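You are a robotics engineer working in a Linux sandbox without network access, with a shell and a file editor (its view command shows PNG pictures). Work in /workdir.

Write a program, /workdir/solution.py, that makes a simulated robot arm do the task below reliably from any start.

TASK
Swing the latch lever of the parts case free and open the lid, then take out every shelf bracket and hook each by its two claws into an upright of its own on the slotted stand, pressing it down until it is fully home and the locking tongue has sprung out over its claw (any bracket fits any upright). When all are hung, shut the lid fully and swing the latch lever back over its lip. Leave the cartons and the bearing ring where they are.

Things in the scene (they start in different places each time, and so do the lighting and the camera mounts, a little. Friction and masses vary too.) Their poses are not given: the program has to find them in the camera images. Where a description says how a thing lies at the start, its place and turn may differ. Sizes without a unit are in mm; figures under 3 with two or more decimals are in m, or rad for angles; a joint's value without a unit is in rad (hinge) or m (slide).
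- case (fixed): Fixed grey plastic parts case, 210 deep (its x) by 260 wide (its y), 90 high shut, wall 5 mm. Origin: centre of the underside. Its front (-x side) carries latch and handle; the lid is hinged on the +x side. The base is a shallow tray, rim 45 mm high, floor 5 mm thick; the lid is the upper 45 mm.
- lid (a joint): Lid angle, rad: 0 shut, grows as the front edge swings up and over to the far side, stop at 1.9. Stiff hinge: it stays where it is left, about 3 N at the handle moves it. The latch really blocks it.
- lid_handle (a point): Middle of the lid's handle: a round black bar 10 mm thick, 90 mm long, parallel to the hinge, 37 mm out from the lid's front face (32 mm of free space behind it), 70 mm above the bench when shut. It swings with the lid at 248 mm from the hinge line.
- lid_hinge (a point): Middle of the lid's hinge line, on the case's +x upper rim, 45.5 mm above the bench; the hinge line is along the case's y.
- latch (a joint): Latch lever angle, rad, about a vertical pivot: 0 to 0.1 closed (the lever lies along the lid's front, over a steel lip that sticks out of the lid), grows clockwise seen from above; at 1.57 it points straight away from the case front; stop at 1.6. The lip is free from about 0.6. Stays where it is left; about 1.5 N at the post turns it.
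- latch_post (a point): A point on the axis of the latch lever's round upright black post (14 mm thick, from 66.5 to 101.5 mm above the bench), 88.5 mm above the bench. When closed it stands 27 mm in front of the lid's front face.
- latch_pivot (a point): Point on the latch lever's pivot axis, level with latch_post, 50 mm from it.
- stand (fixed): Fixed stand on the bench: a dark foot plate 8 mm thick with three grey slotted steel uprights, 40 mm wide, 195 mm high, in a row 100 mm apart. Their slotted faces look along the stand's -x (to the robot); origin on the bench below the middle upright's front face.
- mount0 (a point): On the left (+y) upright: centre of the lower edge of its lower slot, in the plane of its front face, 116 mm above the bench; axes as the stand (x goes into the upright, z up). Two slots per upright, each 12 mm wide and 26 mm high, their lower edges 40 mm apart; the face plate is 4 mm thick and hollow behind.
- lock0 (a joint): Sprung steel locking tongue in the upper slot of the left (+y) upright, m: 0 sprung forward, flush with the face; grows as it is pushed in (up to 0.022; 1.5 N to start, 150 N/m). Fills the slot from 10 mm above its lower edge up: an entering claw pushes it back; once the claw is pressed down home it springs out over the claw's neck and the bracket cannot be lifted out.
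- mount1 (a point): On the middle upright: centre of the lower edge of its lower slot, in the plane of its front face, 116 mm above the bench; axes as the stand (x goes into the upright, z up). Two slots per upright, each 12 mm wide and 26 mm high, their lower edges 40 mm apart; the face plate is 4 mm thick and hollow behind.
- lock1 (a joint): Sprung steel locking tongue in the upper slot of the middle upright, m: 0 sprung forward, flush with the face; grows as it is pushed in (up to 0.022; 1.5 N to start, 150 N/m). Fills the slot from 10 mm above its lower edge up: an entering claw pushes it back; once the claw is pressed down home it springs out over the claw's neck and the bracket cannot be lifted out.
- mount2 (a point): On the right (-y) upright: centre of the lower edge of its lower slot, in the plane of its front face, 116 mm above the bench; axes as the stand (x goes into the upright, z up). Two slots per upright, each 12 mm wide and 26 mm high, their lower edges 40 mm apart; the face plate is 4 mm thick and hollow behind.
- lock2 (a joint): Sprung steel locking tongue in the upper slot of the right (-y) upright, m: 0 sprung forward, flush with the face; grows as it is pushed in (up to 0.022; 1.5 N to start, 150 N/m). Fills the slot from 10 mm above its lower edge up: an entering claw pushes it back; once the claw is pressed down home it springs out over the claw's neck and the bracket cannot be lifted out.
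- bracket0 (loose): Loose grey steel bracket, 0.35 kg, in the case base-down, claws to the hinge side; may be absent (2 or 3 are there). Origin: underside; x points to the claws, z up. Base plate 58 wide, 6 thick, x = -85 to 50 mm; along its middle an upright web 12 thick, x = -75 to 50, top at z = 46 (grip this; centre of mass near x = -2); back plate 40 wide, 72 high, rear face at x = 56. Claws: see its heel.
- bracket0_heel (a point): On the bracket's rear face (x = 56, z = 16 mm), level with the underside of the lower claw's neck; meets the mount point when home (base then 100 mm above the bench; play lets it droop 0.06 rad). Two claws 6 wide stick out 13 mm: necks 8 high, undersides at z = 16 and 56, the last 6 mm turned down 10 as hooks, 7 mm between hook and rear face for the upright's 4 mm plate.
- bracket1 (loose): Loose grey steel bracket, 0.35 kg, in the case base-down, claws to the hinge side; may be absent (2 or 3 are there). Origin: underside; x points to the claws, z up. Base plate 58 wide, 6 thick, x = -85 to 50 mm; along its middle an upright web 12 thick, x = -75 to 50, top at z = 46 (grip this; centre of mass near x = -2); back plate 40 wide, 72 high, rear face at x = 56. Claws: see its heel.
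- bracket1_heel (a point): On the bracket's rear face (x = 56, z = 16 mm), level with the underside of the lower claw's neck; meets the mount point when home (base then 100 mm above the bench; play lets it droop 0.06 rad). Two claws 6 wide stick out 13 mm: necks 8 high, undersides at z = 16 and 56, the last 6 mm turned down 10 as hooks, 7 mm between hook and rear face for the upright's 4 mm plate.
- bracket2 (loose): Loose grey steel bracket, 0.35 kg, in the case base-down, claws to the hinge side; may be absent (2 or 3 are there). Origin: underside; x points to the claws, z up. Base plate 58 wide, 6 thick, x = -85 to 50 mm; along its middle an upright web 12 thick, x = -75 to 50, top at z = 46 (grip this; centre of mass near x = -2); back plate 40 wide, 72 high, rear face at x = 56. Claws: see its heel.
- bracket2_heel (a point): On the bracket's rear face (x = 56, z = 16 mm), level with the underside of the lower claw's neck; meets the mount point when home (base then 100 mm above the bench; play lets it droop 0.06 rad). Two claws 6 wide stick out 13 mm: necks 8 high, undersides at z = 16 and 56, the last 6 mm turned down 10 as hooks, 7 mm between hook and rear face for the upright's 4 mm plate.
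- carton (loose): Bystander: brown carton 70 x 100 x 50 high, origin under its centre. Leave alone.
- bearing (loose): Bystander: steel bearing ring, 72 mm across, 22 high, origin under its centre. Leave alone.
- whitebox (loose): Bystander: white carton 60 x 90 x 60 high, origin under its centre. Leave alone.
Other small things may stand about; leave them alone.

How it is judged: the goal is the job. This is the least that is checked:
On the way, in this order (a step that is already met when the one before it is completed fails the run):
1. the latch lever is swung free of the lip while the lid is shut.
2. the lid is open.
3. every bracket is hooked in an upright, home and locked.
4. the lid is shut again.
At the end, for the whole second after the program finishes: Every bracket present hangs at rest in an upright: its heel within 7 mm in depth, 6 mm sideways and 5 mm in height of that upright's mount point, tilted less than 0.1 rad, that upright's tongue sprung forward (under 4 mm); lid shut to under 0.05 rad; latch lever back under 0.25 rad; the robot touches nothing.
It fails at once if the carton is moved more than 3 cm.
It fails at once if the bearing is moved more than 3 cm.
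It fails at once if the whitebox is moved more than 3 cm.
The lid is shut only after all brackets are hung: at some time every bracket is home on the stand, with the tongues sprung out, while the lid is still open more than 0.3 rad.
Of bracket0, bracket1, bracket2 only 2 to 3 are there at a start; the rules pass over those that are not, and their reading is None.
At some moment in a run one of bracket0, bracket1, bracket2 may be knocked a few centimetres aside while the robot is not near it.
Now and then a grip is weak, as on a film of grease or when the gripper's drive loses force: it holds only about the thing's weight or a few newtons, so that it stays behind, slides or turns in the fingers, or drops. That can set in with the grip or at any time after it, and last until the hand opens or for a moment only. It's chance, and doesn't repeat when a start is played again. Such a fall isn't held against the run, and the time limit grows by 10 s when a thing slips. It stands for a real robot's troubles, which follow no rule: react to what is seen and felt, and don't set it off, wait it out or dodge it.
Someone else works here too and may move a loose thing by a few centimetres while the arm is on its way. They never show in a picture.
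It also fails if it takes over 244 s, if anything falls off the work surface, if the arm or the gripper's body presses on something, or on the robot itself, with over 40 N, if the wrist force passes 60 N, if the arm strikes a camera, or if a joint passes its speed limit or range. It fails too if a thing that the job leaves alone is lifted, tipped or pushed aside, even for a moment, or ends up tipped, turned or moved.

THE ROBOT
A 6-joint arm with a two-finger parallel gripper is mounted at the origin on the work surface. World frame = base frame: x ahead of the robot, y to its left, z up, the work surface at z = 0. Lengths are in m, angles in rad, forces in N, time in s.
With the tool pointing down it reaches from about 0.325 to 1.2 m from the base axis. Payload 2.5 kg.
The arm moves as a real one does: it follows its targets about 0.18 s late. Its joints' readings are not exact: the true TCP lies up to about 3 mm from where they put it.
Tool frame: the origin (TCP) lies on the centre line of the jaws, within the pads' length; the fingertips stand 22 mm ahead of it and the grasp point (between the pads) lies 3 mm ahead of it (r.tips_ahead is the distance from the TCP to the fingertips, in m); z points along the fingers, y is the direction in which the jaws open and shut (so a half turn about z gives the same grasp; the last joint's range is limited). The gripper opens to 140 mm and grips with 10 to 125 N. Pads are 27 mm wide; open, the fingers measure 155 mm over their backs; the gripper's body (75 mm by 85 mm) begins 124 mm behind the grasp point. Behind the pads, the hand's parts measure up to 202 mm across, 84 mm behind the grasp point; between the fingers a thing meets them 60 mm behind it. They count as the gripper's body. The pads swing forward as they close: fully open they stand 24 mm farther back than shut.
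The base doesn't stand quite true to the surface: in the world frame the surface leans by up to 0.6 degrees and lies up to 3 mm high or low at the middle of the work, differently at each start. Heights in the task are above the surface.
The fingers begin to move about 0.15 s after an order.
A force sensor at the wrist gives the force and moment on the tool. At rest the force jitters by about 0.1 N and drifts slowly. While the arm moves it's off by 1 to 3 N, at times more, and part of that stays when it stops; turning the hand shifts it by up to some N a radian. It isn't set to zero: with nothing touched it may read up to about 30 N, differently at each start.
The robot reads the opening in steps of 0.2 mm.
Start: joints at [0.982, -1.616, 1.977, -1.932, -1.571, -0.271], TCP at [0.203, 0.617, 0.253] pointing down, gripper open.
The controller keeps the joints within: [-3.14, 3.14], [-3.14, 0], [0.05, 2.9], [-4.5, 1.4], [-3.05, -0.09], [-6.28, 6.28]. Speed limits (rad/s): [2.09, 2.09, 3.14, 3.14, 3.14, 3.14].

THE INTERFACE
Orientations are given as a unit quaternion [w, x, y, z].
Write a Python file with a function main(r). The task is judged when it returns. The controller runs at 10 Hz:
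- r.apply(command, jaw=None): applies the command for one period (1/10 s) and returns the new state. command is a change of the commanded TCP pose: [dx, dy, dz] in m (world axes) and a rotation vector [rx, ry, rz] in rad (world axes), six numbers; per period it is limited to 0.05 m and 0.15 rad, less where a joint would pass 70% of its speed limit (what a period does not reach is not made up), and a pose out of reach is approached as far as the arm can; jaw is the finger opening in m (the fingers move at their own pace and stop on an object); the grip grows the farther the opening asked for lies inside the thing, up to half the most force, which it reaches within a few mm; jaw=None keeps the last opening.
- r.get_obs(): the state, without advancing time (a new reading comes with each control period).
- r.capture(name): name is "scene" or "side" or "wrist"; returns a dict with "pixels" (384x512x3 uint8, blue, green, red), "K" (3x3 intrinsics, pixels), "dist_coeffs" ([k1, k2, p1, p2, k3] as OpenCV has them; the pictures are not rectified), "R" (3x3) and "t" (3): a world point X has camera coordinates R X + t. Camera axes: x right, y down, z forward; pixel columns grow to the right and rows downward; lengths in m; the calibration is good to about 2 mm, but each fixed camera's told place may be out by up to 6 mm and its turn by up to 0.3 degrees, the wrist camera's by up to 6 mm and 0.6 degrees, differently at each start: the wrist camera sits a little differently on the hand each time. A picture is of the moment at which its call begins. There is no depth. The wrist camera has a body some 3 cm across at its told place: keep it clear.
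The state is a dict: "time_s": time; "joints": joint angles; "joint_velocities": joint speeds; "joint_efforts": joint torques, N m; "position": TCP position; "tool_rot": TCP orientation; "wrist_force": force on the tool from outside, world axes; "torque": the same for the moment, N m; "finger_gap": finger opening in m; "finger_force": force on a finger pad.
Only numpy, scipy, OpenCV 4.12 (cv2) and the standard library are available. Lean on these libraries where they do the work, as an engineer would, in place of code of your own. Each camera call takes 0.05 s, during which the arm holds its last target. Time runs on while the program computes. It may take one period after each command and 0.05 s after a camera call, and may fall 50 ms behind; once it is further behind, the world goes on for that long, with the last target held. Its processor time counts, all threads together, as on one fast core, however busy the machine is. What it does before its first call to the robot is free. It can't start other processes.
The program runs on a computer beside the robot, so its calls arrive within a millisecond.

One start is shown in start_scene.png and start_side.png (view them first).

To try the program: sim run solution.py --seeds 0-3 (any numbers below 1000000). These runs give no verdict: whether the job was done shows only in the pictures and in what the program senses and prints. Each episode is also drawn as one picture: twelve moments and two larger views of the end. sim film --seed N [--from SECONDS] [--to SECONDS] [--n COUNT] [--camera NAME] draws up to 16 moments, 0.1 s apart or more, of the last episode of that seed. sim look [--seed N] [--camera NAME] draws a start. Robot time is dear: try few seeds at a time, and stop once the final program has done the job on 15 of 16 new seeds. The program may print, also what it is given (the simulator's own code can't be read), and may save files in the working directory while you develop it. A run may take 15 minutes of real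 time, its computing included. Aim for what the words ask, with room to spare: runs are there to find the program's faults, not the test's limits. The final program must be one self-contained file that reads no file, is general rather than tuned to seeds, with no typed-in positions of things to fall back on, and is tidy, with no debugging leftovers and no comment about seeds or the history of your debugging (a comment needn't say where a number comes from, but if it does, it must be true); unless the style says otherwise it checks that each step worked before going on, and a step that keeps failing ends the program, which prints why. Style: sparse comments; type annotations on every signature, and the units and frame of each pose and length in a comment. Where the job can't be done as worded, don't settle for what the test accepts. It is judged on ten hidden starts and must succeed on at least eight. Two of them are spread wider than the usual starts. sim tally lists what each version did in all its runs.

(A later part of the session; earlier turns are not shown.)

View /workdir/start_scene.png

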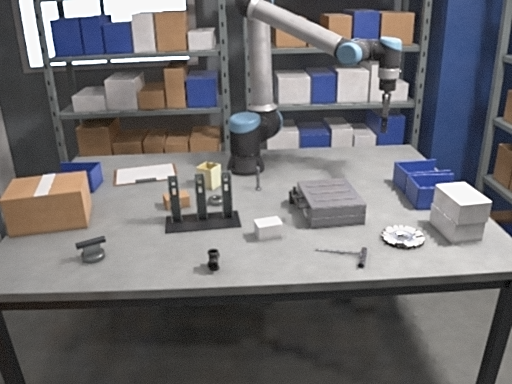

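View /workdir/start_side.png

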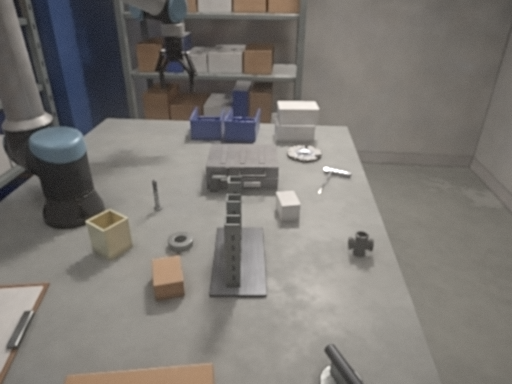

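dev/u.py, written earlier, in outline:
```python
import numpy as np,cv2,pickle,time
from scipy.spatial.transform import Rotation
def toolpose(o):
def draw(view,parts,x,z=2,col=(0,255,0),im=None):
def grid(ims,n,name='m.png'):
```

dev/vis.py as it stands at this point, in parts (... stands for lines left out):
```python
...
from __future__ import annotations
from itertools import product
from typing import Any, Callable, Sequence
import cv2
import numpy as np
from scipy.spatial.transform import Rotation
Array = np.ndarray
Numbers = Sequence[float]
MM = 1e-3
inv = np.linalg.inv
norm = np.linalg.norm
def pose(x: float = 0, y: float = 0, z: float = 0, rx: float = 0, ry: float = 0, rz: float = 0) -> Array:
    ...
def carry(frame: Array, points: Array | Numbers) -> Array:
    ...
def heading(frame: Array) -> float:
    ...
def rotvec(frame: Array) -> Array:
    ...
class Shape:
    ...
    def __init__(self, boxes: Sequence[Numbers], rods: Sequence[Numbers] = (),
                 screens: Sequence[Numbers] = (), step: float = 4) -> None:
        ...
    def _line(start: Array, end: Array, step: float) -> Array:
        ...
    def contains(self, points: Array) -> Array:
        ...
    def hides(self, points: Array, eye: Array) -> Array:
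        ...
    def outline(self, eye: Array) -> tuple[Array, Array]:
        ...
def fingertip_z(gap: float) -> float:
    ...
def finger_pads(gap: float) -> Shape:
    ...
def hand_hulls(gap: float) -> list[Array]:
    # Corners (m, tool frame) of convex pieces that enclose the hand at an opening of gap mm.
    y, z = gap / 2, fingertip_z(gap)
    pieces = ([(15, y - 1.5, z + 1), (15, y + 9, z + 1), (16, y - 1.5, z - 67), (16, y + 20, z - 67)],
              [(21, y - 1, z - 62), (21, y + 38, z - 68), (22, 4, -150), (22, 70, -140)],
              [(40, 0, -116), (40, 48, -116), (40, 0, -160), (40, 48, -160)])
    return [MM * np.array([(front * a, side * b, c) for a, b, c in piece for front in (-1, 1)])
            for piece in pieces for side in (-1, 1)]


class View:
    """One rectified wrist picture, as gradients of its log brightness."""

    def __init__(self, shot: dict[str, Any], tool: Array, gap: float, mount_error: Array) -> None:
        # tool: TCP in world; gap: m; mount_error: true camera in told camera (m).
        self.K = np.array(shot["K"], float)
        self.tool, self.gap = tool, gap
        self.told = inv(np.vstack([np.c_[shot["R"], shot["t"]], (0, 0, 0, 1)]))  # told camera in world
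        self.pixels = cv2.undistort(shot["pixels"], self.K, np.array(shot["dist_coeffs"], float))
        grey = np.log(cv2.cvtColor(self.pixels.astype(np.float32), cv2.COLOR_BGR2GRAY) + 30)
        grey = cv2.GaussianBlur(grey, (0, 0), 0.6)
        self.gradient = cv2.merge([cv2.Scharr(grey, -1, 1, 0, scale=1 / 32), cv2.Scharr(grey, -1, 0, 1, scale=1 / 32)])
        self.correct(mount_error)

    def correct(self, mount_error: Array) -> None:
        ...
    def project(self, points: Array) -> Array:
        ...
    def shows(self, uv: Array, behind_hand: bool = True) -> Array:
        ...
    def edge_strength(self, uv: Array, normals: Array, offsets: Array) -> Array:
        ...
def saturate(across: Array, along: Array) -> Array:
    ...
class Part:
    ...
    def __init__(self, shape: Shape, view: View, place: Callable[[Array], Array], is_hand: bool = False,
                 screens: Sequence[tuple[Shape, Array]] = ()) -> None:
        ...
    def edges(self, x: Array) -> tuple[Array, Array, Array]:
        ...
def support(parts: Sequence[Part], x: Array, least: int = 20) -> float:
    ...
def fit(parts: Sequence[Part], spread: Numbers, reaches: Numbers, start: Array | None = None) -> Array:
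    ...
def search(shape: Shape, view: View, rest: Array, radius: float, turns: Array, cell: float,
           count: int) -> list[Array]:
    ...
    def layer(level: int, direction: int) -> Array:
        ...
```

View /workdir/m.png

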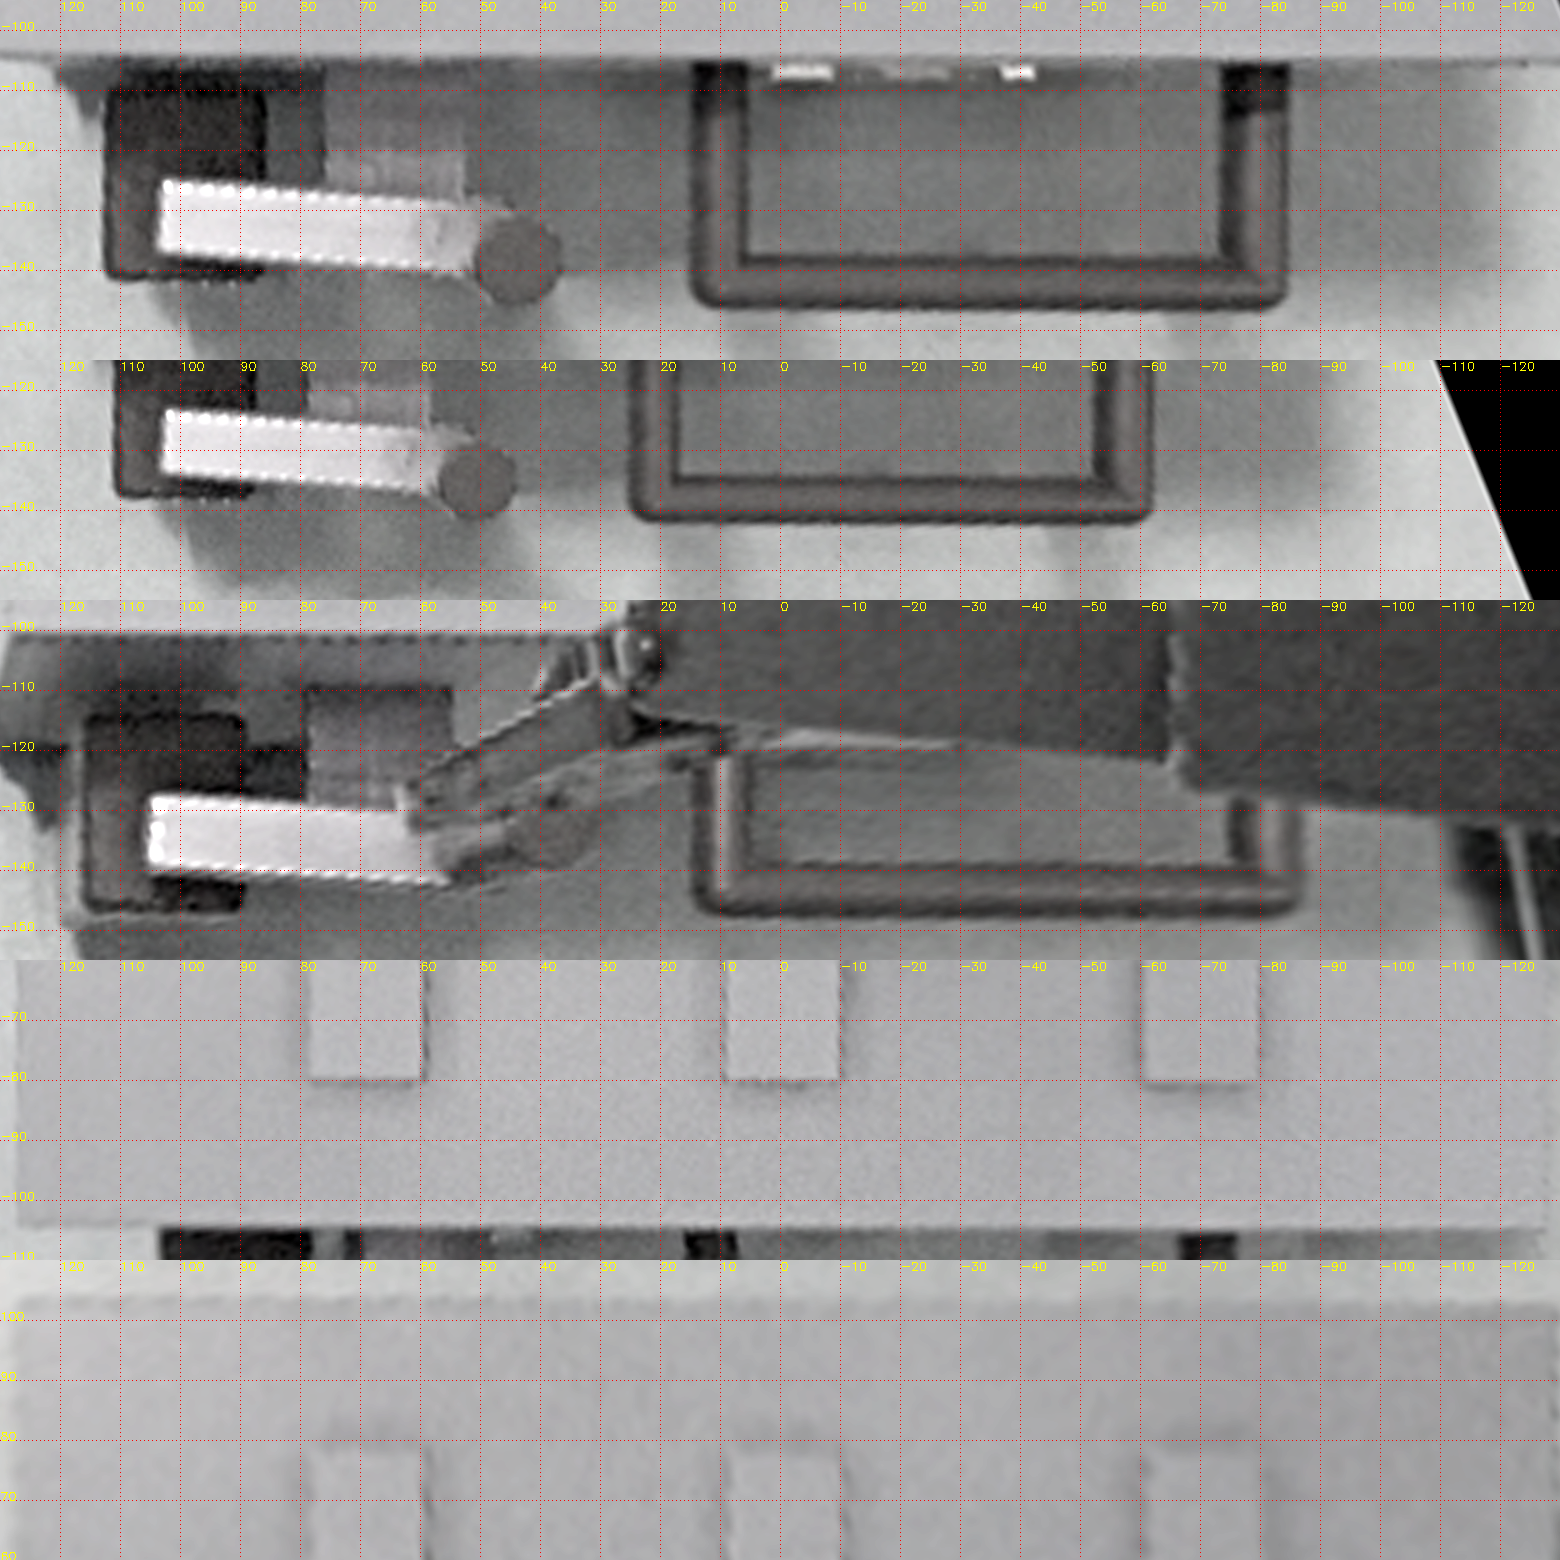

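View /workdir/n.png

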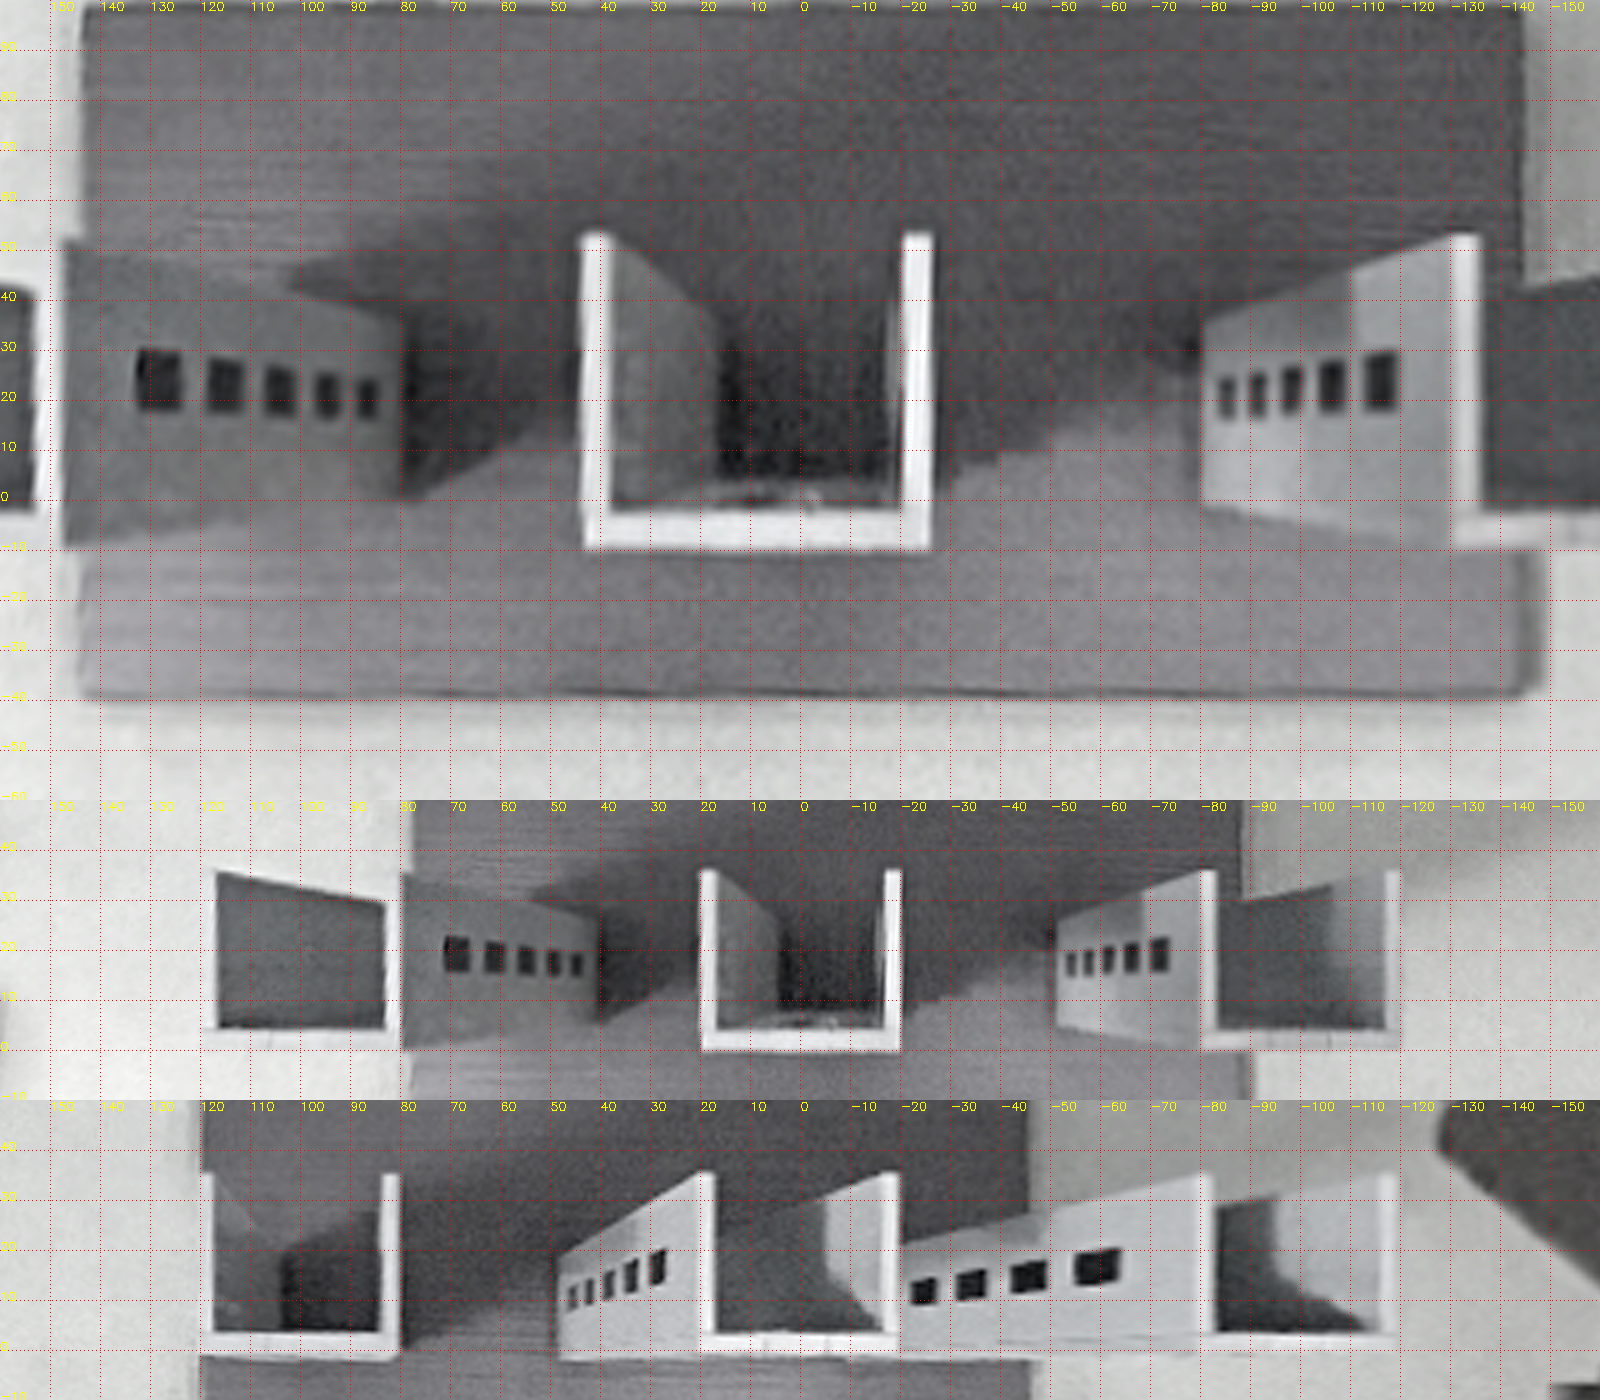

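```bash
cd /workdir; cat > dev/a3.py <<'E'
from vis import *
from u import *
l,s=pickle.load(open('/workdir/data/e1.pkl','rb'))
E,C,S=pickle.load(open('/workdir/data/a1.pkl','rb'))
V=[View(c,toolpose(o),o['finger_gap'],E) for o,c in s]
CASE=Shape([(-105,105,-130,130,0,90.3)]+[(-80,80,y-10,y+10,90.3,92) for y in(-70,0,70)],[(-142,-75,70,-142,5,70,4.5),(-137,-80,70,-105,-80,70,4.5),(-137,10,70,-105,10,70,4.5)],step=6)
STAND=Shape([(-40,100,-145,145,0,8)]+[b for y in(-100,0,100) for b in[(0,4,y-20,y+20,8,195),(4,36,y-20,y-17,8,195),(4,36,y+17,y+20,8,195)]],step=5)
def cam(x,v):return np.diag([1+x[18],1+x[18],1,1])@inv(v.told@pose(*x[:6]))
P=[Part(CASE,V[i],lambda x,v=V[i]:cam(x,v)@C@pose(*x[6:12])) for i in range(7)]
P+=[Part(STAND,V[i],lambda x,v=V[i]:cam(x,v)@S@pose(*x[12:18])) for i in range(6,11)]
F=[Part(finger_pads(v.gap/MM),v,lambda x,v=v:cam(x,v)@v.tool@pose(*x[19:22]),True) for v in V[:11]]
sp=[.004]*3+[.007]*3+([.01,.01,.005,.01,.01,.02])*2+[.01]+[.003]*3
x=np.zeros(22);x[:3]=E[:3,3];x[3:6]=rotvec(E)
t=time.time();x=fit(P+F,sp,[4,4,3,3,2,2,2,1.5,1.5],x);print(time.time()-t,x[:18].reshape(3,6),x[18:],support(P,x),support(F,x))
for p in P+F:
    T=p.place(x)
    y=fit([Part(p.shape,p.view,lambda y:T@pose(*y),p.is_hand)],[.005]*3,[3,2,2,1.5]);print(V.index(p.view),p.is_hand,round(p.view.gap,3),y*1e3)
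for o in l[28:50]+l[45:58]:print(round(o['time_s'],2),o['position'],o['wrist_force'],o['torque'],o['finger_gap'],o['finger_force'])
for o in l[-22:]:print(o['finger_gap'],o['finger_force'])
E
python3 dev/a3.py
```

```text
0.8028314113616943 [[-0.0016 -0.0023 -0.0004  0.0063  0.0082  0.0063]
 [-0.0019 -0.002  -0.      0.0052  0.0069 -0.0069]
 [-0.0014 -0.0006  0.0028 -0.0017  0.0027 -0.0018]] [-0.0006 -0.001   0.0003 -0.0037] 0.7614352280632087 0.7806205914118008
0 False 0.14 [-0.3835 -0.1267  0.1381]
1 False 0.14 [ 0.0525 -0.1466  0.4539]
2 False 0.1 [0.3088 0.3219 0.5435]
3 False 0.14 [ 0.6284  0.029  -0.6286]
4 False 0.06 [ 0.2058  0.0598 -0.7201]
5 False 0.03 [ 0.0523 -0.0039  0.2316]
6 False 0.14 [ 2.5198  2.4906 -5.7445]
6 False 0.14 [ 0.0749 -0.6459  0.5006]
7 False 0.14 [-0.0105 -0.0708  0.0875]
8 False 0.012 [ 0.0221  0.0145 -0.0545]
9 False 0.14 [ 1.088   0.4691 -2.8034]
10 False 0.14 [-0.1194 -0.2564 -0.017 ]
0 True 0.14 [ 0.2798  0.1209 -0.0453]
1 True 0.14 [ 0.0809  0.0167 -0.0819]
2 True 0.1 [ 0.2651 -0.1935  0.0086]
3 True 0.14 [ 0.3814  0.3165 -0.5338]
4 True 0.06 [-1.0035 -0.1304 -1.6754]
5 True 0.03 [-0.9214  0.0975 -0.6782]
6 True 0.14 [ 0.0949 -0.0243 -0.835 ]
7 True 0.14 [ 0.3359 -0.0175 -0.7973]
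8 True 0.012 [-0.7924 -0.348   3.4206]
9 True 0.14 [-0.0632 -0.3782  0.8927]
10 True 0.14 [-1.0664  0.094   0.0366]
2.9 [0.47 0.25 0.35] [  2.8105   7.0735 -11.8082] [ 0.2103 -0.1946 -0.0699] 0.139978 0.0
3.05 [0.47   0.2499 0.3499] [  2.8162   7.2199 -11.2467] [ 0.2448 -0.2083 -0.0743] 0.139978 0.0
3.15 [0.4699 0.2485 0.3477] [  2.9832   7.6798 -10.9693] [ 0.2897 -0.21   -0.0703] 0.139978 0.0
3.25 [0.4692 0.2442 0.3407] [  2.9583   7.5209 -10.3153] [ 0.3059 -0.2153 -0.0802] 0.139978 0.0
3.35 [0.4679 0.2364 0.3279] [  2.5067   6.5934 -10.6659] [ 0.2907 -0.2089 -0.0709] 0.139978 0.0
3.45 [0.4661 0.2256 0.3102] [  2.4287   7.4449 -10.1744] [ 0.2698 -0.1983 -0.0694] 0.139978 0.0
3.55 [0.4639 0.2126 0.289 ] [  3.31     6.4208 -12.3137] [ 0.2413 -0.194  -0.0712] 0.139978 0.0
3.65 [0.4614 0.1984 0.2657] [  2.0448   6.9647 -12.2697] [ 0.2239 -0.1881 -0.067 ] 0.139978 0.0
3.75 [0.4587 0.1839 0.242 ] [  2.7162   6.9488 -12.0159] [ 0.1887 -0.1927 -0.0797] 0.139978 0.0
3.85 [0.4561 0.1703 0.2195] [  3.7024   6.6268 -11.9907] [ 0.1635 -0.1801 -0.0796] 0.139978 0.0
3.95 [0.4538 0.1583 0.1999] [  2.7234   7.1458 -12.927 ] [ 0.1399 -0.1765 -0.0741] 0.139978 0.0
4.05 [0.4518 0.1492 0.1848] [  2.8328   6.3494 -12.5014] [ 0.1128 -0.1741 -0.0751] 0.139978 0.0
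4.15 [0.4506 0.1436 0.1757] [  2.8559   6.0547 -12.7429] [ 0.1317 -0.1916 -0.0796] 0.139978 0.0
4.25 [0.4501 0.1412 0.1717] [  2.7896   6.5598 -11.8622] [ 0.173  -0.1894 -0.0764] 0.139978 0.0
4.35 [0.45   0.1404 0.1705] [  2.7372   6.8941 -12.0219] [ 0.1991 -0.1908 -0.0769] 0.139978 0.0
4.45 [0.45   0.1401 0.1702] [  2.7751   7.2062 -11.9132] [ 0.1994 -0.1922 -0.0676] 0.139978 0.0
4.55 [0.45   0.14   0.1701] [  2.8015   7.1952 -11.7526] [ 0.2118 -0.2076 -0.0695] 0.139978 0.0
4.7 [0.4498 0.1399 0.17  ] [  3.1552   7.2178 -11.4101] [ 0.2534 -0.2708 -0.0684] 0.139978 0.0
4.8 [0.4471 0.1382 0.1686] [  3.6747   7.4712 -11.8934] [ 0.2892 -0.3516 -0.073 ] 0.130133 0.0
4.9 [0.4391 0.1335 0.1647] [  4.2255   7.1324 -11.1583] [ 0.2936 -0.3463 -0.0774] 0.105252 0.0
5.0 [0.426  0.1259 0.1583] [  3.9941   6.7328 -11.4157] [ 0.247  -0.2528 -0.0715] 0.100061 0.0
5.1 [0.4105 0.117  0.1506] [  1.5655   7.1785 -12.849 ] [ 0.1874 -0.1659 -0.0697] 0.100061 0.0
4.7 [0.4498 0.1399 0.17  ] [  3.1552   7.2178 -11.4101] [ 0.2534 -0.2708 -0.0684] 0.139978 0.0
4.8 [0.4471 0.1382 0.1686] [  3.6747   7.4712 -11.8934] [ 0.2892 -0.3516 -0.073 ] 0.130133 0.0
4.9 [0.4391 0.1335 0.1647] [  4.2255   7.1324 -11.1583] [ 0.2936 -0.3463 -0.0774] 0.105252 0.0
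5.0 [0.426  0.1259 0.1583] [  3.9941   6.7328 -11.4157] [ 0.247  -0.2528 -0.0715] 0.100061 0.0
5.1 [0.4105 0.117  0.1506] [  1.5655   7.1785 -12.849 ] [ 0.1874 -0.1659 -0.0697] 0.100061 0.0
5.2 [0.396  0.1089 0.1433] [  2.0847   5.5171 -12.8165] [ 0.1334 -0.0605 -0.0607] 0.100061 0.0
5.3 [0.3863 0.1036 0.1383] [  2.2724   6.2077 -12.4745] [ 0.1309 -0.0527 -0.0795] 0.100061 0.0
5.4 [0.382  0.1012 0.1361] [  2.0713   7.225  -12.4174] [ 0.1761 -0.1277 -0.0735] 0.100061 0.0
5.5 [0.3806 0.1004 0.1353] [  2.4804   6.8507 -11.7826] [ 0.1962 -0.1764 -0.0728] 0.100061 0.0
5.6 [0.3802 0.1001 0.1351] [  2.732    7.0089 -11.7413] [ 0.2015 -0.1952 -0.0744] 0.100061 0.0
5.7 [0.3801 0.1    0.135 ] [  2.7282   7.1137 -11.6729] [ 0.2047 -0.1907 -0.0714] 0.100061 0.0
5.85 [0.38  0.1   0.135] [  2.7918   7.3514 -11.6423] [ 0.2519 -0.1851 -0.0716] 0.100061 0.0
5.95 [0.3805 0.0998 0.1345] [  3.0471   7.813  -10.8918] [ 0.2871 -0.1508 -0.0734] 0.10990599999999999 0.0
0.139978 0.0
0.130133 0.0
0.105252 0.0
0.080192 0.0
0.055131999999999994 0.0
0.030071999999999998 0.0
0.0051909999999999994 0.0
0.0 0.0
0.0 0.0
0.0 0.0
0.0 0.0
0.0 0.0
0.0 0.0
0.0 0.0
0.0 0.0
0.0 0.0
0.0 0.0
0.0 0.0
0.0 0.0
0.0 0.0
0.0 0.0
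0.0 0.0
```

```bash
cd /workdir; python3 - <<'E'
s=open('dev/vis.py').read()
a=s.index('        grey = np.log(');b=s.index('        self.correct(mount_error)')
s=s[:a]+'''        grey = cv2.GaussianBlur(cv2.cvtColor(self.pixels.astype(np.float32), cv2.COLOR_BGR2GRAY), (0, 0), 0.6)
        level = 32 * (cv2.blur(grey, (21, 21)) + 30)
        self.gradient = cv2.merge([cv2.Scharr(grey, -1, 1, 0) / level, cv2.Scharr(grey, -1, 0, 1) / level])
'''+s[b:]
s=s.replace('as gradients of its log brightness','as brightness gradients relative to the local brightness')
s=s.replace('[(40, 0, -116), (40, 48, -116), (40, 0, -160), (40, 48, -160)]','[(16, 0, -122), (16, 48, -122), (38, 0, -156), (38, 48, -156)]')
s=s.replace('[(21, y - 1, z - 62), (21, y + 38, z - 68), (22, 4, -150), (22, 70, -140)]','[(19, y - 1, z - 62), (19, y + 38, z - 68), (22, 4, -150), (22, 70, -140)]')
open('dev/vis.py','w').write(s)
E
cat > dev/models.py <<'E'


def walls(x0: float, z0: float, z1: float) -> list[Numbers]:
    # The four walls of tray or lid; mm, own frame.
    return [(x0, x0 + 5, -130, 130, z0, z1), (x0 + 205, x0 + 210, -130, 130, z0, z1),
            (x0 + 5, x0 + 205, -130, -125, z0, z1), (x0 + 5, x0 + 205, 125, 130, z0, z1)]


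def ribs(x0: float, z0: float) -> list[Numbers]:
    # Ribs on a lid whose front is at x0 and whose top is at z0; mm, own frame.
    return [(x0 + 25, x0 + 185, y - 10, y + 10, z0, z0 + 1.7) for y in (-70, 0, 70)]


def handle(x0: float, z: float) -> list[Numbers]:
    # Handle at height z on a lid whose front is at x0; mm, own frame.
    return [(x0 - 37, -75, z, x0 - 37, 5, z, 5), *((x0 - 32, y, z, x0, y, z, 5) for y in (-80, 10))]


# Shapes: mm, each in its own frame. The lid's frame is on its hinge, the lever's on the bench below its pivot.
SHUT_CASE = Shape([(-105, 105, -130, 130, 0, 90.3), *ribs(-105, 90.3)], handle(-105, 70), step=6)
TRAY = Shape([(-105, 105, -130, 130, 0, 5), *walls(-105, 5, 45)], step=8)
LID = Shape([(-210, 0, -130, 130, 40, 44.8), *walls(-210, 0, 40), *ribs(-210, 44.8)], handle(-210, 24.5), step=8)
POST_RIM = [(7 * np.cos(a), 7 * np.sin(a) - 50, 101.5) for a in np.linspace(0, 2 * np.pi, 17)]
LEVER = Shape([(-6, 6, -54, 4, 60.5, 66.5)],
              [(0, -50, 66.5, 0, -50, 101.5, 7), *((*a, *b, 0) for a, b in zip(POST_RIM, POST_RIM[1:]))],
              screens=[(-4.9, 4.9, -54.9, -45.1, 66.5, 101)], step=2)
STAND = Shape([(-40, 100, -145, 145, 0, 8),
               *((x0, x1, y + y0, y + y1, 8, 195) for y in (-100, 0, 100)
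                 for x0, x1, y0, y1 in ((0, 4, -20, 20), (4, 36, -20, -17), (4, 36, 17, 20)))])
BRACKET = Shape([(-85, 50, -29, 29, 0, 6), (-75, 50, -6, 6, 6, 46), (50, 56, -20, 20, 0, 72),
                 *(box for z in (16, 56) for box in ((56, 69, -3, 3, z, z + 8), (63, 69, -3, 3, z - 10, z)))], step=3)

MOUNTS_Y = (0.1, 0.0, -0.1)  # m, stand frame
DOWN = pose(rx=np.pi)  # tool pointing down, in a level frame
HANDLE = np.array((-0.247, -0.035, 0.0245))  # m, lid frame
POST_GRIP = pose(0, -0.05, 0.098) @ DOWN  # TCP in lever frame, m
WEB_GRIP = pose(-0.002, 0, 0.034) @ DOWN  # TCP in bracket frame, m
LATCH_FREE, LATCH_SHUT, LID_OPEN = 1.25, 0.04, 1.85  # rad


def lid_pose(angle: float) -> Array:
    # Lid in case frame, m.
    return pose(0.105, 0, 0.0455, ry=angle)


def lever_pose(angle: float) -> Array:
    # Lever in case frame, m.
    return pose(-0.132, 0.1, rz=-angle)


def seat(mount: int, out: float = 0, up: float = 0) -> Array:
    # Bracket in stand frame, out (m) in front of and up (m) above its home on an upright.
    return pose(-0.056 - out, MOUNTS_Y[mount], 0.1 + up)
E
cat > dev/job.py <<'E'


class Failure(Exception):
    """A step did not work."""


def blend(start: Array, end: Array, share: float) -> Array:
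    # The pose (m) a share of the way between two poses in one frame.
    out = start + share * (end - start)
    out[:3, :3] = Rotation.from_rotvec(share * rotvec(end @ inv(start))).as_matrix() @ start[:3, :3]
    return out


class Arm:
    """Motion and touch. Every pose is the TCP in world (m); forces are in world axes."""

    def __init__(self, r: Any) -> None:
        self.r = r
        self.state = r.get_obs()
        self.target = self.tool
        self.zero = self.state["wrist_force"]

    @property
    def tool(self) -> Array:
        tool = pose(*self.state["position"])
        tool[:3, :3] = Rotation.from_quat(self.state["tool_rot"], scalar_first=True).as_matrix()
        return tool

    @property
    def force(self) -> Array:
        return self.state["wrist_force"] - self.zero

    @property
    def gap(self) -> float:
        return float(self.state["finger_gap"])  # m

    def step(self, target: Array, jaw: float | None = None) -> None:
        # jaw: m
        self.state = self.r.apply(np.r_[target[:3, 3] - self.target[:3, 3], rotvec(target @ inv(self.target))], jaw)
        self.target = target

    def rest(self, periods: int) -> Array:
        """Holds still and returns the mean force."""
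        forces = []
        for _ in range(periods):
            self.step(self.target)
            forces.append(self.force)
        return np.mean(forces, axis=0)

    def tare(self) -> None:
        self.zero = self.zero + self.rest(2)

    def jaws(self, opening: float) -> None:
        # opening: m
        self.step(self.target, opening)
        self.rest(2)
        for _ in range(10):
            before = self.gap
            self.rest(1)
            if abs(self.gap - before) < 0.3 * MM:
                break

    def follow(self, way: Sequence[Array], speed: float = 0.3, jaw: float | None = None, limit: float = 20) -> None:
        """Runs through the poses at up to speed (m/s); a force over limit stops it."""
        way = [self.target, *way]
        times = np.cumsum([0] + [max(norm(b[:3, 3] - a[:3, 3]) / speed, norm(rotvec(b @ inv(a))) / 1.1, 1e-6)
                                 for a, b in zip(way, way[1:])])
        count = int(np.ceil(times[-1] / 0.1))
        ramp = np.ones(min(count + 1, 4))
        clock = np.cumsum(np.convolve(np.ones(count), ramp))
        for at in np.interp(clock / clock[-1] * times[-1], times, range(len(way))):
            leg = min(int(at), len(way) - 2)
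            self.step(blend(way[leg], way[leg + 1], at - leg), jaw)
            self._guard(limit)
        for _ in range(8):
            self.rest(1)
            self._guard(limit)
            if np.abs(self.state["joint_velocities"]).max() < 0.008:
                break

    def _guard(self, limit: float) -> None:
        force = self.force
        if norm(force) > limit:
            self.step(pose(*(2 * MM * force / norm(force))) @ self.tool)
            self.rest(2)
            raise Failure(f"the hand met {norm(force):.0f} N of resistance")

    def go(self, goal: Array, speed: float = 0.3, jaw: float | None = None, limit: float = 20) -> None:
        # speed: m/s; jaw: m
        self.follow([goal], speed, jaw, limit)

    def press(self, direction: Array, travel: float, force: float, speed: float = 0.006) -> bool:
        """Creeps along direction (world) for up to travel (m) at speed (m/s); tells if force was met."""
        for _ in range(int(travel / (0.1 * speed))):
            self.step(pose(*(0.1 * speed * direction)) @ self.target)
            if -self.force @ direction > force:
                return True
        self.rest(2)
        return bool(-self.force @ direction > force)


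class Job:
    def __init__(self, r: Any) -> None:
        self.r = r
        self.arm = Arm(r)
        self.mount_error = pose()

    def say(self, *a):
        print(f"{self.arm.state['time_s']:.1f}", *a)

    def look(self) -> View:
        return View(self.r.capture("wrist"), self.arm.tool, self.arm.gap, self.mount_error)

    def refine(self, shape, views, guess, spread, reaches=(4, 3, 2, 1.5), screens=()):
        parts = [Part(shape, v, lambda x, m=inv(v.camera) @ guess: m @ pose(*x), screens=screens) for v in views]
        x = fit(parts, spread, reaches)
        return support(parts, x, len(shape.points) // 6), guess @ pose(*x)

    def survey(self):
        arm = self.arm
        views = []
        for y in (0.25, -0.2):
            arm.go(pose(0.5, y, 0.4) @ DOWN, 0.4)
            views.append(self.look())
        level = (0.01, 0.01, 0.005, 0.01, 0.01, 0.05)
        found = []
        for shape, turns in ((SHUT_CASE, np.arange(-np.pi, np.pi, 0.04)), (STAND, np.arange(-1, 1, 0.04))):
            c = [self.refine(shape, [v], g, level) for v in views
                 for g in search(shape, v, pose(*v.camera[:2, 3]), 0.28, turns, 0.004, 3)]
            self.say([round(a[0], 2) for a in c])
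            found.append(max(c, key=lambda a: a[0])[1])
        case, stand = found
        for goal in (stand @ pose(-0.11, 0, 0.25), case @ pose(-0.1, 0.05, 0.22, rz=-np.pi / 2), case @ pose(-0.17, 0.03, 0.16)):
            arm.go(goal @ DOWN)
            views.append(self.look())
        def seen_from(v, x):
            return inv(v.told @ pose(*x[:6]))
        parts = [Part(finger_pads(v.gap / MM), v, lambda x, v=v: seen_from(v, x) @ v.tool, True) for v in views[2:]]
        spread = (0.004,) * 3 + (0.007,) * 3 + 2 * level
        x = fit(parts, spread, (10, 8, 6, 4, 2))
        for v in views: v.correct(pose(*x[:6]))
        case = self.refine(SHUT_CASE, views[:1], case, level, (6, 4, 3, 2))[1]
        stand = self.refine(STAND, views[1:2], stand, level, (6, 4, 3, 2))[1]
        parts += [Part(SHUT_CASE, v, lambda x, v=v: seen_from(v, x) @ case @ pose(*x[6:12])) for v in (views[0], *views[3:])]
        parts += [Part(STAND, v, lambda x, v=v: seen_from(v, x) @ stand @ pose(*x[12:])) for v in views[1:3]]
        x = fit(parts, spread, (6, 6, 4, 4, 3, 2, 1.5, 1.5), x)
        self.mount_error, self.case, self.stand = pose(*x[:6]), case @ pose(*x[6:12]), stand @ pose(*x[12:])
        self.say(x[:6], self.case[:3, 3], rotvec(self.case), self.stand[:3, 3], rotvec(self.stand), [round(support([p], x), 2) for p in parts])

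    def angle(self, shape, joint, angles):
        v = self.look()
        m = inv(v.camera) @ self.case
        parts = [Part(shape, v, lambda x: m @ joint(x[0]))]
        best = max(angles, key=lambda a: support(parts, np.array([a])))
        x = fit(parts, (10,), (2, 1.5), np.array([best]))
        self.say('angle', x, support(parts, x))
        return float(x[0])

    def latch(self, goal):
        arm = self.arm
        a = self.angle(LEVER, lever_pose, np.arange(0, 1.61, 0.03))
        grip = self.case @ lever_pose(a) @ POST_GRIP
        arm.go(pose(z=0.04) @ grip, jaw=0.036)
        arm.tare()
        arm.go(grip, 0.06, limit=10)
        arm.jaws(0.013)
        self.say(arm.gap, arm.state['finger_force'], arm.force)
        arm.follow([self.case @ lever_pose(b) @ POST_GRIP for b in np.linspace(a, goal, 20)], 0.04, limit=30)
        arm.jaws(0.036)
        arm.go(pose(z=0.05) @ arm.target)
        arm.go(arm.target @ pose(-0.03), jaw=0.1)
        self.angle(LEVER, lever_pose, np.arange(0, 1.61, 0.03))

    def handle_grip(self, a):
        return self.case @ pose(*carry(lid_pose(a), HANDLE), rz=-np.pi / 2) @ DOWN

    def lid(self, a, goal):
        arm = self.arm
        arm.go(pose(z=0.06) @ self.handle_grip(a), jaw=0.03)
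        a = self.angle(LID, lid_pose, np.arange(0, 1.91, 0.015))
        arm.tare()
        arm.go(self.handle_grip(a), 0.06, limit=10)
        arm.jaws(0.009)
        self.say(arm.gap, arm.state['finger_force'], arm.force)
        arm.follow([self.handle_grip(b) for b in np.linspace(a, goal, 40)], 0.12, limit=30)
        arm.jaws(0.03)
        arm.go(pose(z=0.06) @ arm.target)
        self.lid_angle = self.angle(LID, lid_pose, np.arange(0, 1.91, 0.015))

    def run(self):
        arm = self.arm
        self.survey()
        self.latch(LATCH_FREE)
        self.lid(0, LID_OPEN)
        over = self.case @ pose(-0.07, 0, 0.17) @ DOWN
        arm.follow([self.case @ pose(0.0, 0, 0.33, rz=-0.8) @ DOWN, over], jaw=0.14)
        flat = (0.01, 0.01, 0.002, 0.005, 0.005, 0.05)
        for mount in (2, 1, 0):
            v = self.look()
            c = [self.refine(BRACKET, [v], g, flat, screens=[(TRAY, self.case)]) for g in search(BRACKET, v, self.case @ pose(z=0.005), 0.12, np.arange(-0.6, 0.6, 0.03), 0.002, 8)]
            c.sort(key=lambda a: -a[0])
            for s, b in c: self.say(round(s, 2), (inv(self.case) @ b)[:3, 3], heading(inv(self.case) @ b))
            if c[0][0] < 0.45 or mount == 1: break
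            b = c[0][1]
            arm.go(b @ pose(z=0.07) @ WEB_GRIP, jaw=0.045)
            s, b = self.refine(BRACKET, [self.look()], b, flat, screens=[(TRAY, self.case)])
            self.say(round(s, 2), (inv(self.case) @ b)[:3, 3], heading(inv(self.case) @ b))
            arm.tare()
            arm.go(b @ WEB_GRIP, 0.06, limit=10)
            arm.jaws(0)
            self.say(arm.gap, arm.state['finger_force'], arm.force)
            def inhand(v, held):
                s, b = self.refine(BRACKET, [v], v.tool @ held, (0.003, 0.001, 0.003, 0.005, 0.03, 0.005))
                held = inv(v.tool) @ b
                self.say('held', round(s, 2), (WEB_GRIP @ held)[:3, 3], rotvec(WEB_GRIP @ held), arm.force)
                return held
            held = inhand(self.look(), inv(WEB_GRIP))
            arm.go(pose(z=0.115) @ arm.target, 0.15)
            held = inhand(self.look(), held)
            arm.follow([self.stand @ pose(-0.14, 0.2, 0.118) @ WEB_GRIP, self.stand @ seat(mount, 0.06, 0.014) @ WEB_GRIP])
            for out in (0.025, 0.018):
                v = self.look()
                held = inhand(v, held)
                s, stand = self.refine(STAND, [v], self.stand, (0.003, 0.003, 0.003, 0.003, 0.003, 0.003), screens=[(BRACKET, v.tool @ held)])
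                self.say('stand', round(s, 2), (inv(self.stand) @ stand)[:3, 3], rotvec(inv(self.stand) @ stand))
                arm.go(stand @ seat(mount, out, 0.014) @ inv(held), 0.08)
            self.look()
            arm.tare()
            ok = arm.press(stand[:3, 0], 0.022, 9)
            arm.rest(3); self.look()
            self.say('in', ok, (inv(stand @ seat(mount)) @ arm.tool @ held)[:3, 3], arm.force)
            arm.go(pose(*(-0.001 * stand[:3, 0])) @ arm.tool)
            ok = arm.press(-stand[:3, 2], 0.02, 12)
            arm.rest(3); self.look()
            self.say('down', ok, (inv(stand @ seat(mount)) @ arm.tool @ held)[:3, 3], arm.force)
            ok = arm.press(stand[:3, 2], 0.008, 6)
            self.say('tug', ok, (inv(stand @ seat(mount)) @ arm.tool @ held)[:3, 3], arm.force)
            ok = arm.press(-stand[:3, 2], 0.01, 3)
            arm.jaws(0.04)
            self.look()
            arm.go(pose(z=0.08) @ arm.target @ pose(-0.02), 0.15)
            s, b = self.refine(BRACKET, [self.look()], stand @ seat(mount) @ pose(z=-0.003, ry=-0.06), (0.003, 0.003, 0.003, 0.03, 0.03, 0.03), screens=[(STAND, stand)])
            self.say('hung', round(s, 2), (inv(stand @ seat(mount)) @ b)[:3, 3], rotvec(inv(stand) @ b))
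            arm.follow([self.stand @ pose(-0.14, 0.2, 0.22) @ DOWN, over], jaw=0.14)
        arm.go(self.case @ pose(0.0, 0, 0.35, rz=-0.8) @ DOWN)
        self.lid(self.lid_angle, 0)
        arm.go(pose(z=0.05) @ self.case @ lever_pose(LATCH_FREE) @ POST_GRIP @ pose(-0.03), jaw=0.1)
        self.latch(LATCH_SHUT)


def main(r: Any) -> None:
    cv2.setNumThreads(1)
    try:
        Job(r).run()
    except Failure as failure:
        print(f"Stopped: {failure}")
E
cat > dev/rec.py <<'E'


import pickle as _pk, hashlib as _h
_main = main
class _Rec:
    def __init__(s, r): s.r=r; s.log=[]; s.shots=[]; s.o=r.get_obs(); s.p=np.array(s.o['position']); s.tips_ahead=r.tips_ahead; s.id=_h.md5(np.array(s.o['wrist_force']).tobytes()).hexdigest()[:4]
    def get_obs(s): return s.r.get_obs()
    def apply(s, c, jaw=None):
        s.o=s.r.apply(c,jaw); s.p=s.p+c[:3]; s.log.append(dict(s.o,cmd=s.p,jaw=jaw)); return s.o
    def capture(s,n):
        c=s.r.capture(n); s.shots.append((s.o,c)); return c
def main(r):
    np.set_printoptions(precision=4,suppress=True,linewidth=200)
    q=_Rec(r); jobs=[]; init=Job.__init__
    def spy(self,r): init(self,r); jobs.append(self)
    Job.__init__=spy
    print('rec',q.id)
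    try: _main(q)
    finally:
        keep={k:v for o in (jobs[0],getattr(jobs[0],'eye',jobs[0])) for k,v in vars(o).items() if isinstance(v,(np.ndarray,float))}
        _pk.dump((q.log,q.shots,keep),open(f'/workdir/data/{q.id}.pkl','wb'))
E
cat > dev/build.sh <<'E'
cd /workdir; cat dev/vis.py dev/models.py dev/job.py > solution.py; cat solution.py dev/rec.py > dev/recorded.py
E
sh dev/build.sh; sim run dev/recorded.py --seeds 1
```

```text
seed 1: ran (25.42 s, 1.82 s of it while the program computed)
  peaks (forces smoothed over 0.04 s; joint_speed as a share of its limit): {'wrist_N': 31.66, 'joint_speed': 0.37}
  printed:
    rec 0a0e
    4.0 [0.59, 0.48, 0.42, 0.31, 0.3, 0.26]
    4.0 [0.33, 0.31, 0.24, 0.72, 0.39, 0.32]
    11.0 [ 0.0055 -0.0022  0.0015  0.0054  0.0009  0.0022] [0.5493 0.2116 0.0004] [-0.0093  0.0199  1.4801] [ 0.6478 -0.1703 -0.0001] [-0.0011  0.008  -0.0656] [0.69, 0.76, 0.7, 0.59, 0.68, 0.7, 0.72, 0.76]
    11.0 angle [0.0292] 0.7423727417334555
    14.0 0.013425 9.307491481304169 [ 6.2869 -0.1785 -2.4556]
    18.5 angle [1.2554] 0.8539780399030843
    19.9 angle [-0.0103] 0.7463601028457216
    22.3 0.009307999999999999 10.444532185792923 [-0.1037  1.9197  0.9431]
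    Stopped: the hand met 30 N of resistance
seed 1 drawn, picture: /workdir/pics/film_3_1.png
1 run
```

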